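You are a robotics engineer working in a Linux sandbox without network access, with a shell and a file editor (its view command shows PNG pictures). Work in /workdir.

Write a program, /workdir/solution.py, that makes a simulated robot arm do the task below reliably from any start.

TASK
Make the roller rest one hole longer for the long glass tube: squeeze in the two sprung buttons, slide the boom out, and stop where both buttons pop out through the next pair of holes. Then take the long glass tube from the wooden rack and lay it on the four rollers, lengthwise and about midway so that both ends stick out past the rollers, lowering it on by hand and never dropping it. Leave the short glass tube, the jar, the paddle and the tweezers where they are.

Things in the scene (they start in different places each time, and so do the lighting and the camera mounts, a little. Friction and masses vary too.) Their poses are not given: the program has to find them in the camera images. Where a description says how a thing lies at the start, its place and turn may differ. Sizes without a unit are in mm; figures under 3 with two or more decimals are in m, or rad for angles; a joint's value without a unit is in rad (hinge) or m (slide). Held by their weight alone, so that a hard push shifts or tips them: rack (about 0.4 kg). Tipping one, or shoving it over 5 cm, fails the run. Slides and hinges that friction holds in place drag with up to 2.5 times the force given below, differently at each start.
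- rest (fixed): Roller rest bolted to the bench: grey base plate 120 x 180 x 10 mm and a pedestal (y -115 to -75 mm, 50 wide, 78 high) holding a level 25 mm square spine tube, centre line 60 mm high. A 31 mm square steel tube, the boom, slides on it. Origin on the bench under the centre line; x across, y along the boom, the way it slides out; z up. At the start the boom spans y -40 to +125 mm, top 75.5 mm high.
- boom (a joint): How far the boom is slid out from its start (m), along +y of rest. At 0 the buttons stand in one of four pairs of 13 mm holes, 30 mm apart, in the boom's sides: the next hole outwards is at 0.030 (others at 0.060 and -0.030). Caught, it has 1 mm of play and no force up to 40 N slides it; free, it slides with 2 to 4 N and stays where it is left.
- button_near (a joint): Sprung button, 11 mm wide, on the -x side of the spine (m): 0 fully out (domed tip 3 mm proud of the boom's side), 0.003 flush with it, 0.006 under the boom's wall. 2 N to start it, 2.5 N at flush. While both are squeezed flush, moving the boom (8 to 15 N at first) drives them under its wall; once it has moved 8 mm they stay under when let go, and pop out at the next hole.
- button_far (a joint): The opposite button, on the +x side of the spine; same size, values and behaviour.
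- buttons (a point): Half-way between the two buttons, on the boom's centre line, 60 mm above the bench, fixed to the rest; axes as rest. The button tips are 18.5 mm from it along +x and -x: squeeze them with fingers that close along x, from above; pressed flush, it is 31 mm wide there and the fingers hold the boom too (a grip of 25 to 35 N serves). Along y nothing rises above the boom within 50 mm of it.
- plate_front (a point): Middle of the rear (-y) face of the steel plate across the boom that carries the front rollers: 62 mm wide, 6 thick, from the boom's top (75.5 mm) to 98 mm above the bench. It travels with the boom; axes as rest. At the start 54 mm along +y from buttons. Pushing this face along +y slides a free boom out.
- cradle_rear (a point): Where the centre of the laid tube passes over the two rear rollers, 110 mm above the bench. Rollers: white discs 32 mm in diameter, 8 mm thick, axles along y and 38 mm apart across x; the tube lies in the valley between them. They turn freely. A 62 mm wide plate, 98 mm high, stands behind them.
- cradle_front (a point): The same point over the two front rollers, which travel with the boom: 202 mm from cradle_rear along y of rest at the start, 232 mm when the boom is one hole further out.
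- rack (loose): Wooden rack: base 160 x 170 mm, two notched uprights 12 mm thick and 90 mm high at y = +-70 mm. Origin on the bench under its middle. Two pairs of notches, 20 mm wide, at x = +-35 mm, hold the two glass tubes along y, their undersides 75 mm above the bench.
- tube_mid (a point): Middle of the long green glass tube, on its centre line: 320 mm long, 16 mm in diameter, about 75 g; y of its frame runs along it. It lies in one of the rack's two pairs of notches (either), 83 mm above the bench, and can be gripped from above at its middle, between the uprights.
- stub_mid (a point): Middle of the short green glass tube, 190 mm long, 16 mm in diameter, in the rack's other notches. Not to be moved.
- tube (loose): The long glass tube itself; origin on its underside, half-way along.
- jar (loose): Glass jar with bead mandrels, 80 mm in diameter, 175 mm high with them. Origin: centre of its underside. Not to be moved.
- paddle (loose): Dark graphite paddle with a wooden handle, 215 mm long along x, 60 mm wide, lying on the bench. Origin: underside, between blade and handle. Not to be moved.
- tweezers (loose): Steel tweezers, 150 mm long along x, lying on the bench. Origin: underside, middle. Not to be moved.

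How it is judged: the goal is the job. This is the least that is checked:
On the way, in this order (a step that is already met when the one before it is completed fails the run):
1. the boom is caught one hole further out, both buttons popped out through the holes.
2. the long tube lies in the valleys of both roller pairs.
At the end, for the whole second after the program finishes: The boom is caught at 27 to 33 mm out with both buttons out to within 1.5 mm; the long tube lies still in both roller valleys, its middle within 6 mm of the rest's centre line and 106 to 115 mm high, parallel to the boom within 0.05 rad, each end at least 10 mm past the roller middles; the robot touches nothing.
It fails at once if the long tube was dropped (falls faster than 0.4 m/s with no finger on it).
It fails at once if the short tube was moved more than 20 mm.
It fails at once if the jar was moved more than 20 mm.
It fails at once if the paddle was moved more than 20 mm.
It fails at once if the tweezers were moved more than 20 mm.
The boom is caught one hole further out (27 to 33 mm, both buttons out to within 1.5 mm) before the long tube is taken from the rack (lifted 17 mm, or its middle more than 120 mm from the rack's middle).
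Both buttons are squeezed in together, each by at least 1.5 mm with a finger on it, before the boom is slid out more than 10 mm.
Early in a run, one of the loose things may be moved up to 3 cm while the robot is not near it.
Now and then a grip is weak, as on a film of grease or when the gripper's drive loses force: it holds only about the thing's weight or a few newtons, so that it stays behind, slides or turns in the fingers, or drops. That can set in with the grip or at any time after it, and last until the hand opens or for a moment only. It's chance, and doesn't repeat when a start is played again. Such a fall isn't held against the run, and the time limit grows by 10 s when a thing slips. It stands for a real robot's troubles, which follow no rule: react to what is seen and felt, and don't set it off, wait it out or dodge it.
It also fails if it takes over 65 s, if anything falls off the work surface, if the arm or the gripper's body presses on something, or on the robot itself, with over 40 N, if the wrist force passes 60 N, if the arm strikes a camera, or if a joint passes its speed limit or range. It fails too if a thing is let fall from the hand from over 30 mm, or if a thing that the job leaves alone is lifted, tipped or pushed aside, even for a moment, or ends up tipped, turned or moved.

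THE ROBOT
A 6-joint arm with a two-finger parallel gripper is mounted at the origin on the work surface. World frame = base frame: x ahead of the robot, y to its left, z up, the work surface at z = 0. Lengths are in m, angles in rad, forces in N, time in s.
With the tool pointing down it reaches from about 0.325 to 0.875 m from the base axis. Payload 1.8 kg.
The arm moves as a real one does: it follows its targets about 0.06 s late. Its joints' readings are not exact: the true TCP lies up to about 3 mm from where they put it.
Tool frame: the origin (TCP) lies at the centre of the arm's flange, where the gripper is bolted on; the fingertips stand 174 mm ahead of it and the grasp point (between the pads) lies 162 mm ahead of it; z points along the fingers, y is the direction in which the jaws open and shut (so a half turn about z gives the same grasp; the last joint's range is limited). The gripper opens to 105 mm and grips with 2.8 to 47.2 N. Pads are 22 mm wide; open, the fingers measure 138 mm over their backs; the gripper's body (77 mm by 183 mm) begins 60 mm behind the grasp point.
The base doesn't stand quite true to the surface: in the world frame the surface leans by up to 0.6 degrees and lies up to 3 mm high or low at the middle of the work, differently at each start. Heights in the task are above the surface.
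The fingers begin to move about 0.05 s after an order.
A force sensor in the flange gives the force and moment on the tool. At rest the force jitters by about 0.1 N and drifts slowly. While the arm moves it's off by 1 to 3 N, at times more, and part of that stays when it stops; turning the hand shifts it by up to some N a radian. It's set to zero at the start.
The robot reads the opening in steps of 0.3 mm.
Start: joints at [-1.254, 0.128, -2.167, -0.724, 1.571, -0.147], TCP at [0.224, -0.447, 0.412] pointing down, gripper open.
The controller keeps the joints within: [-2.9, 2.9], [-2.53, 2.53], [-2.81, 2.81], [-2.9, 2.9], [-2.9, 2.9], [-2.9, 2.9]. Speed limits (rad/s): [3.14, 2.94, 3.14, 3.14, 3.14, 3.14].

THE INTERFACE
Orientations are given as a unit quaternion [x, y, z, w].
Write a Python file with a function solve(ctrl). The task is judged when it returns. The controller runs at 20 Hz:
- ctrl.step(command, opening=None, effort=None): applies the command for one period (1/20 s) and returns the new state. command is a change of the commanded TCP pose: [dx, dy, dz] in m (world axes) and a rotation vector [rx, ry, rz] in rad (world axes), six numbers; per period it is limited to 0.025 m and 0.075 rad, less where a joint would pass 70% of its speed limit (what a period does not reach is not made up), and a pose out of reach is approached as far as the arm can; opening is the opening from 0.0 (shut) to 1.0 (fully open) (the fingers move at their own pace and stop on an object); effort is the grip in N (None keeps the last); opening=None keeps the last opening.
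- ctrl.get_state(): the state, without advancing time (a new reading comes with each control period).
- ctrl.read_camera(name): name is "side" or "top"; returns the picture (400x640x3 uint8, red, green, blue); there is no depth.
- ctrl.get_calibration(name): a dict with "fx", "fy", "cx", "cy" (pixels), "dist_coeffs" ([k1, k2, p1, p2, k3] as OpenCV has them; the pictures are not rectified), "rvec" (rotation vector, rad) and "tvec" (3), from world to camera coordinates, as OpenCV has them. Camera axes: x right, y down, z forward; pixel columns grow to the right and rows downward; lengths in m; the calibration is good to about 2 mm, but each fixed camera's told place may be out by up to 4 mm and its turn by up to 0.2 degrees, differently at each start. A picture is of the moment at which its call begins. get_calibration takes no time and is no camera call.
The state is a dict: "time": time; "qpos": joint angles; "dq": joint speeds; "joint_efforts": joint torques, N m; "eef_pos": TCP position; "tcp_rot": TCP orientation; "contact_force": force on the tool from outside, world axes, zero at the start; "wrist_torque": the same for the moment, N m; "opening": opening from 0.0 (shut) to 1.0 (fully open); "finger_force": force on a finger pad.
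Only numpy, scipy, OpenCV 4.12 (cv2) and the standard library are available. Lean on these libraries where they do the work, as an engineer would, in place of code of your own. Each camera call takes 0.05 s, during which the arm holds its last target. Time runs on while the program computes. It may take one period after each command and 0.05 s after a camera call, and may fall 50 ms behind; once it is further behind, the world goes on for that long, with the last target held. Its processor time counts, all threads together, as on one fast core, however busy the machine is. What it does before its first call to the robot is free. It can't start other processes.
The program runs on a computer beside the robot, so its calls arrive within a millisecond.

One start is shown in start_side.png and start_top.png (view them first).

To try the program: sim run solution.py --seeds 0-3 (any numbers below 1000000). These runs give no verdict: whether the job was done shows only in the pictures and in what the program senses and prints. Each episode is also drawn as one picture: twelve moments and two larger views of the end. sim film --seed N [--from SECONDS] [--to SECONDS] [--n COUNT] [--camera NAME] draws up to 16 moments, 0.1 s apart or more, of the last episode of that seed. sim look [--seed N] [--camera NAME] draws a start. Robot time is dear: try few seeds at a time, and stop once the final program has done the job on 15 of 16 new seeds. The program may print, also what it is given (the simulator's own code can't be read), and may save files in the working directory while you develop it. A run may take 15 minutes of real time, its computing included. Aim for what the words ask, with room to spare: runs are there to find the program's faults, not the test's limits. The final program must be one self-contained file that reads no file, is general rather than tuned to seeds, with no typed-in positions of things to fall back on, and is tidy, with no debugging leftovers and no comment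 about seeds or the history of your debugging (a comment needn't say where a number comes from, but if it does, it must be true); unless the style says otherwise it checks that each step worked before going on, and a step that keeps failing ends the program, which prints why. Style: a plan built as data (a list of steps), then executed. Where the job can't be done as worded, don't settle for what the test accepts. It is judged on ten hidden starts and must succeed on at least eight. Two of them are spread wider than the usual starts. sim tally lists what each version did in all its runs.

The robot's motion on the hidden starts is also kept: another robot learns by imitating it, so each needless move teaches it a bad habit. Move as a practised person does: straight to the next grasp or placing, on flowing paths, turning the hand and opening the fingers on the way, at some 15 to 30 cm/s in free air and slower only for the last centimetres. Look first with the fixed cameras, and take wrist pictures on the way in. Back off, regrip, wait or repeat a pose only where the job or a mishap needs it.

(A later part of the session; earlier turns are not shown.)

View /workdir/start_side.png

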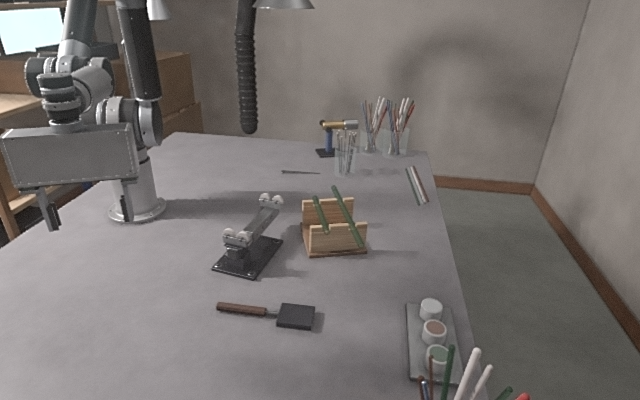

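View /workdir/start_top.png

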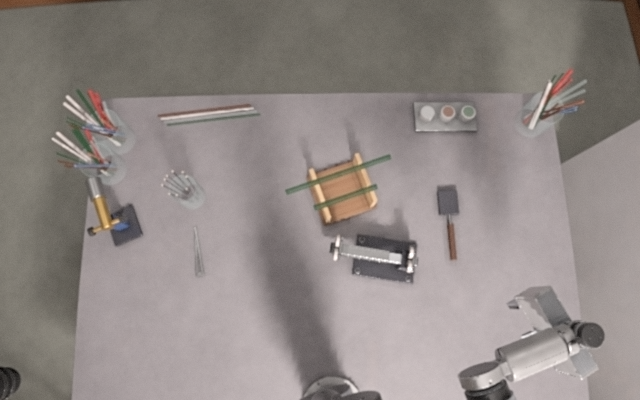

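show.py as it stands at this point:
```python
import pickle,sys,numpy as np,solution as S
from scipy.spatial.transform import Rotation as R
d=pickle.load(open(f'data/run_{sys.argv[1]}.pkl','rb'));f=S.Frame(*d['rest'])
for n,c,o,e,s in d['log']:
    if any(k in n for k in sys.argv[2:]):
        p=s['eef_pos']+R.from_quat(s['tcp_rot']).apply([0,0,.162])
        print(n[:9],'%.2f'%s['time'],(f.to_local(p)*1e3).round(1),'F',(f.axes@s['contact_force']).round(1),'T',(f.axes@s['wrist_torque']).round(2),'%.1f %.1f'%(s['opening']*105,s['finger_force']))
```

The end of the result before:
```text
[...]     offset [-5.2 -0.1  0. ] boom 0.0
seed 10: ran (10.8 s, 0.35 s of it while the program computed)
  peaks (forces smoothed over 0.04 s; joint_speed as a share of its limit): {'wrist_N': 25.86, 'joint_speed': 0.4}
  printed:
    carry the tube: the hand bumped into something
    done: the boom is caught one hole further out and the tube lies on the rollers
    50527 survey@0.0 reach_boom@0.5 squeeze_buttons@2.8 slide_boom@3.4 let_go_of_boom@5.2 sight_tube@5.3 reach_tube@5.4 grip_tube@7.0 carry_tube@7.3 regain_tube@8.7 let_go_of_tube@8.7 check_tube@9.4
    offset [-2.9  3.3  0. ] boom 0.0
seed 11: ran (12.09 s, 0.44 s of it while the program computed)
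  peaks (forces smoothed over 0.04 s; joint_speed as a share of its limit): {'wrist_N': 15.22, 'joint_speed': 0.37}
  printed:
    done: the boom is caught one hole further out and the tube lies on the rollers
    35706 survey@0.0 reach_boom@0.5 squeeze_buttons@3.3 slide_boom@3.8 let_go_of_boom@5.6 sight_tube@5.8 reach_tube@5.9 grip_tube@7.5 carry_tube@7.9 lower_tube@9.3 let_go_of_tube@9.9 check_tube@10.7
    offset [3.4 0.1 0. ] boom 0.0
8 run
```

```bash
cd /workdir; python3 show.py 720385 grip carry regain | head -34; for t in 201172 50527; do echo; python3 show.py $t grip_tube | tail -1;  python3 show.py $t carry lower let_go_of_tube | tail -32 | head -20; done; echo;python3 show.py 446391 lower let_go_of_tube | head -16
python3 -c "
import pickle,cv2,numpy as np
d=pickle.load(open('data/run_446391.pkl','rb'));P=[p for p in d['pics'] if p[1]=='top']
cv2.imwrite('/tmp/a.png',np.hstack([cv2.resize(P[i][3][100:400,200:500,::-1],None,fx=2,fy=2) for i in (1,2,-1)]))"
```

View /tmp/a.png

```text
grip_tube 8.28 [185.2 -55.8  80.3] F [ 1.2  0.3 -0.2] T [ 0.   -0.06 -0.03] 53.9 0.0
grip_tube 8.32 [185.3 -56.1  80.3] F [1.2 0.2 0.4] T [ 0.01 -0.08 -0.03] 49.8 0.0
grip_tube 8.38 [185.3 -56.3  80.4] F [ 1.4 -0.2 -0.2] T [ 0.   -0.09 -0.04] 42.2 0.0
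grip_tube 8.43 [185.3 -56.4  80.4] F [ 1.5  0.1 -0.3] T [-0.   -0.08 -0.03] 33.5 0.0
grip_tube 8.47 [185.3 -56.5  80.4] F [1.4 0.2 0.3] T [ 0.02 -0.08 -0.02] 24.2 0.0
grip_tube 8.53 [185.3 -56.5  80.4] F [0.5 0.1 0.5] T [ 0.02 -0.01 -0.02] 15.5 18.5
grip_tube 8.57 [185.4 -56.5  80.4] F [1.5 0.3 0.3] T [ 0.02 -0.08 -0.03] 15.5 18.0
carry_tub 8.62 [185.4 -56.5  80.4] F [1.4 0.4 0.1] T [ 0.03 -0.09 -0.02] 15.5 18.0
carry_tub 8.68 [185.3 -56.5  80.4] F [1.5 0.3 0.4] T [ 0.03 -0.08 -0.02] 15.5 18.0
carry_tub 8.72 [185.3 -56.5  80.4] F [ 2.   0.2 -1.1] T [ 0.01 -0.11 -0.02] 15.5 10.1
carry_tub 8.78 [184.2 -56.4  81.5] F [ 3.3  0.2 -1.1] T [-0.01 -0.3  -0.01] 15.8 2.4
carry_tub 8.82 [182.8 -56.3  85.6] F [ 2.5  0.5 -1.4] T [-0.   -0.27 -0.02] 15.8 1.8
carry_tub 8.88 [182.1 -56.3  93.4] F [ 2.3  0.2 -0.2] T [-0.01 -0.23 -0.03] 15.2 1.1
carry_tub 8.93 [182.2 -56.3 104.2] F [ 1.8  0.6 -0.1] T [ 0.01 -0.07 -0.03] 5.7 0.0
regain_tu 8.97 [183.8 -56.4 116.8] F [ 0.3 -0.4  3.9] T [ 0.01 -0.01 -0.04] 1.9 0.0
regain_tu 9.03 [188.2 -56.7 122. ] F [1.5 0.  3.7] T [-0.02 -0.13 -0.01] 6.3 0.0
regain_tu 9.07 [187.5 -56.7 116.9] F [ 1.6 -0.4  1.1] T [ 0.   -0.11 -0.02] 13.9 0.0
regain_tu 9.12 [184.9 -56.5 110.3] F [ 0.5  1.  -0.1] T [ 0.03 -0.06 -0.01] 22.6 0.0
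regain_tu 9.18 [183.3 -56.4 106.5] F [ 1.   0.1 -0.4] T [-0.   -0.08 -0.03] 31.8 0.0
regain_tu 9.22 [182.9 -56.3 105.7] F [ 1.1  0.2 -0.4] T [ 0.01 -0.06 -0.03] 41.4 0.0
regain_tu 9.28 [182.8 -56.4 105.9] F [ 1.4  0.3 -0.7] T [ 0.04 -0.09 -0.03] 49.2 0.0
regain_tu 9.32 [181.9 -56.7 107.3] F [ 2.1  0.6 -0.3] T [-0.   -0.1  -0.03] 52.2 0.0
regain_tu 9.38 [180.3 -57.  111.2] F [ 1.5  0.6 -1.3] T [-0.02 -0.05 -0.03] 53.3 0.0
regain_tu 9.43 [178.9 -57.1 118.2] F [ 0.9  0.4 -1.2] T [-0.02 -0.09 -0.04] 53.9 0.0
regain_tu 9.47 [177.4 -57.  127.2] F [ 0.4 -0.5 -1.2] T [ 0.01 -0.05 -0.03] 53.9 0.0
regain_tu 9.53 [177.4 -57.  138.8] F [ 1.  -0.3 -1.3] T [-0.02 -0.06 -0.04] 53.9 0.0
regain_tu 9.57 [178.4 -57.1 151.3] F [ 0.8 -0.4  0.3] T [-0.   -0.07 -0.03] 53.9 0.0
regain_tu 9.62 [179.4 -57.2 162.2] F [1.7 0.2 1. ] T [ 0.02 -0.09 -0.02] 53.9 0.0
regain_tu 9.68 [179.9 -57.2 170.2] F [1.8 0.  1.4] T [-0.01 -0.07 -0.03] 53.9 0.0
regain_tu 9.72 [179.9 -57.2 175.6] F [2.1 0.4 0.2] T [ 0.01 -0.05 -0.03] 53.9 0.0
regain_tu 9.78 [180.  -57.2 179.4] F [ 1.5 -0.5  0.2] T [ 0.01 -0.06 -0.02] 53.9 0.0
regain_tu 9.82 [180.3 -57.3 182.4] F [ 0.8  0.1 -0. ] T [ 0.   -0.06 -0.01] 53.9 0.0
regain_tu 9.88 [180.6 -57.3 184.8] F [ 1.   0.1 -0.1] T [-0.01 -0.06 -0.03] 53.9 0.0
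regain_tu 9.93 [180.9 -57.3 186.8] F [1.4 0.4 0. ] T [-0.02 -0.08 -0.04] 53.9 0.0

grip_tube 8.92 [152.6 -77.4  80.9] F [ 0.5 -0.9  0.4] T [ 0.01 -0.01 -0.01] 15.5 18.0
carry_tub 9.82 [ 71.8 -32.  146.6] F [ 0.7 -1.7 -1.1] T [-0.02 -0.02 -0.01] 15.5 18.0
carry_tub 9.87 [ 60.5 -24.4 146.9] F [ 0.9  0.1 -1.1] T [-0.02 -0.01 -0.01] 15.5 18.0
carry_tub 9.92 [ 49.2 -16.8 147. ] F [ 1.3 -1.5 -0.8] T [-0.02 -0.03  0.01] 15.5 13.4
carry_tub 9.97 [ 37.9  -9.3 147.2] F [ 1.  -1.7 -0.6] T [-0.02  0.   -0.  ] 15.8 6.1
carry_tub 10.02 [ 27.1  -2.  147.3] F [-0.   0.7 -1.2] T [ 0.    0.04 -0.01] 15.8 5.6
carry_tub 10.07 [ 17.8   4.5 147.4] F [-0.4 -1.  -1.5] T [ 0.01  0.06 -0.  ] 15.5 18.0
carry_tub 10.12 [ 10.7   9.9 146.7] F [ 0.1 -0.3 -0.7] T [0.04 0.07 0.01] 15.5 18.0
carry_tub 10.17 [  5.6  13.8 144.8] F [-0.9 -0.8 -0.8] T [ 0.02  0.12 -0.  ] 15.5 18.0
carry_tub 10.22 [  3.1  16.3 142.4] F [-1.1  0.1 -0.2] T [ 0.03  0.08 -0.01] 15.5 18.0
carry_tub 10.27 [  2.4  17.4 137.7] F [ 0.1 -0.2  0.4] T [0.01 0.03 0.01] 15.5 18.0
carry_tub 10.32 [  1.9  17.4 131.1] F [-0.1 -0.8 -1.2] T [-0.04 -0.01  0.01] 15.5 18.0
carry_tub 10.37 [  1.3  17.3 124.5] F [-0.7 -0.9 -1.3] T [-0.02  0.01  0.  ] 15.5 18.0
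carry_tub 10.42 [  0.9  17.2 119.3] F [-0.2 -0.9 -0.6] T [-0.03  0.01 -0.01] 15.5 18.0
carry_tub 10.47 [  0.8  17.4 115.7] F [ 0.6 -0.9 -1.3] T [-0.02 -0.   -0.  ] 15.5 18.0
carry_tub 10.52 [ -0.2  17.9 112.9] F [-19.2  -4.3  15.3] T [-0.65  3.59 -0.01] 15.5 18.0
carry_tub 10.57 [ -0.3  18.4 112.2] F [-11.1  -0.5  18.1] T [0.06 2.15 0.  ] 15.5 18.0
let_go_of 10.62 [ -0.9  18.1 112.9] F [ 4.8 -2.4  4. ] T [-0.24 -0.89 -0.02] 15.5 18.0
let_go_of 10.67 [ -1.1  18.1 112.8] F [-0.1 -1.  -0.8] T [-0.04  0.06 -0.01] 19.6 0.0
let_go_of 10.72 [ -1.1  18.1 112.8] F [-0.3 -0.9 -0.5] T [-0.03  0.04  0.  ] 27.2 0.0
let_go_of 10.77 [ -1.1  18.1 112.9] F [ 0.3 -1.1  0. ] T [-0.03  0.01 -0.01] 36.2 0.0

grip_tube 7.35 [111.3  18.5  81.1] F [0.  0.7 0.5] T [ 0.02  0.01 -0.02] 15.5 18.0
carry_tub 7.90 [101.5  18.8 146.3] F [ 1.5 -0.1  0.2] T [-0.03 -0.14 -0.  ] 15.0 17.6
carry_tub 7.95 [ 93.8  19.  150. ] F [ 1.4 -0.8  1.6] T [-0.04 -0.16 -0.01] 15.0 17.6
carry_tub 8.00 [ 81.8  19.9 149.3] F [ 0.4 -0.9 -1.2] T [ 0.   -0.03 -0.01] 15.0 17.5
carry_tub 8.05 [ 68.7  20.7 148.2] F [ 0.8 -0.2 -1.1] T [ 0.01 -0.01 -0.02] 15.0 17.5
carry_tub 8.10 [ 54.7  21.4 147.1] F [-0.2  1.5 -0.3] T [-0.03 -0.01 -0.02] 15.0 17.5
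carry_tub 8.15 [ 40.6  22.1 146.5] F [-0.5  2.8 -1.1] T [-0.    0.05 -0.04] 15.0 17.5
carry_tub 8.20 [ 27.4  22.7 146.6] F [-1.8  1.7 -0.6] T [-0.01  0.06 -0.03] 15.0 17.5
carry_tub 8.25 [ 16.3  23.1 147. ] F [-1.8  0.8  0.1] T [-0.    0.11 -0.03] 15.0 17.5
carry_tub 8.30 [  7.8  23.2 146.8] F [-0.8  0.8  0.8] T [ 0.    0.13 -0.04] 15.0 17.6
carry_tub 8.35 [  1.9  23.3 145. ] F [-1.3  0.4 -0.4] T [ 0.01  0.14 -0.03] 15.0 17.5
carry_tub 8.40 [ -1.2  23.1 142.4] F [-1.2  1.   0.3] T [ 0.    0.11 -0.03] 15.0 17.6
carry_tub 8.45 [ -2.1  23.  137.4] F [-0.1  0.5 -0.2] T [-0.03  0.04 -0.03] 15.0 17.6
carry_tub 8.50 [ -2.7  23.1 130.5] F [ 0.9  0.  -1. ] T [-0.02  0.02 -0.01] 15.0 17.5
carry_tub 8.55 [ -3.3  23.3 123.6] F [0.6 0.1 1.3] T [-0.05 -0.29  0.24] 14.7 18.2
carry_tub 8.60 [ -2.3  22.7 120. ] F [-13.4   3.5  23.5] T [ 0.56  2.62 -0.  ] 15.5 18.0
carry_tub 8.65 [ -2.5  22.7 117.3] F [-4.7  0.9 27.2] T [0.05 0.95 0.04] 15.5 18.0
let_go_of 8.70 [ -3.1  22.6 118.3] F [7.1 1.1 5. ] T [ 0.08 -1.4  -0.  ] 15.5 18.0
let_go_of 8.75 [ -3.1  22.4 119.1] F [1.2 0.1 0.8] T [-0.05 -0.08 -0.03] 19.6 0.0
let_go_of 8.80 [ -3.3  22.4 118.7] F [ 0.4 -0.   0.2] T [-0.03 -0.05 -0.01] 27.2 0.0
let_go_of 8.85 [ -3.4  22.4 118.5] F [0.2 0.5 0.1] T [-0.02 -0.03 -0.02] 36.2 0.0

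lower_tub 10.70 [ -4.5  23.2 111.7] F [-0.3 -0.3 -1.1] T [ 0.03 -0.02  0.  ] 15.5 18.0
lower_tub 10.75 [ -4.6  22.8 111.2] F [-0.5 -0.5 -0.8] T [ 0.01  0.01 -0.01] 15.5 18.0
lower_tub 10.80 [ -4.6  22.2 111.3] F [-0.5 -0.7 -0.9] T [-0.01 -0.    0.  ] 15.5 18.0
lower_tub 10.85 [ -4.5  21.7 111.4] F [-0.4 -0.8 -0.1] T [-0.01  0.01 -0.  ] 15.5 18.0
lower_tub 10.90 [ -4.5  21.3 111.2] F [-0.2 -0.7 -0.4] T [ 0.01  0.01 -0.01] 15.5 18.0
lower_tub 10.95 [ -4.6  21.1 110.7] F [-0.4 -0.8 -0.4] T [ 0.   -0.    0.01] 15.5 18.0
lower_tub 11.00 [ -4.7  21.  110. ] F [-0.2 -0.6 -0.6] T [ 0.01 -0.01 -0.01] 15.5 18.0
lower_tub 11.05 [ -4.6  20.9 109.5] F [-1.   0.2  3.3] T [ 0.15  0.1  -0.  ] 15.5 18.0
let_go_of 11.10 [ -4.5  20.8 109.3] F [-6.8  2.3 11.8] T [ 0.57  1.16 -0.01] 15.5 18.0
let_go_of 11.15 [ -4.7  20.7 109. ] F [-1.4 -0.3 -0.8] T [0.04 0.05 0.01] 19.6 0.0
let_go_of 11.20 [ -4.7  20.6 109. ] F [-0.7 -0.8 -0.8] T [0.03 0.02 0.  ] 27.2 0.0
let_go_of 11.25 [ -4.7  20.5 109.1] F [-0.4 -0.8  0.2] T [ 0.   -0.01 -0.  ] 36.2 0.0
let_go_of 11.30 [ -5.2  20.7 108.6] F [-0.5 -0.8  0.2] T [ 0.   -0.02  0.01] 45.4 0.0
let_go_of 11.35 [ -6.   21.1 107.8] F [-0.5 -0.8 -0.9] T [ 0.   -0.01 -0.  ] 50.9 0.0
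let_go_of 11.40 [ -7.1  21.7 107.9] F [-0.2 -1.2 -1.1] T [-0.    0.    0.01] 53.1 0.0
let_go_of 11.45 [ -8.3  22.3 110.3] F [-0.4 -1.1 -1.1] T [-0.01 -0.01 -0.  ] 53.6 0.0
```

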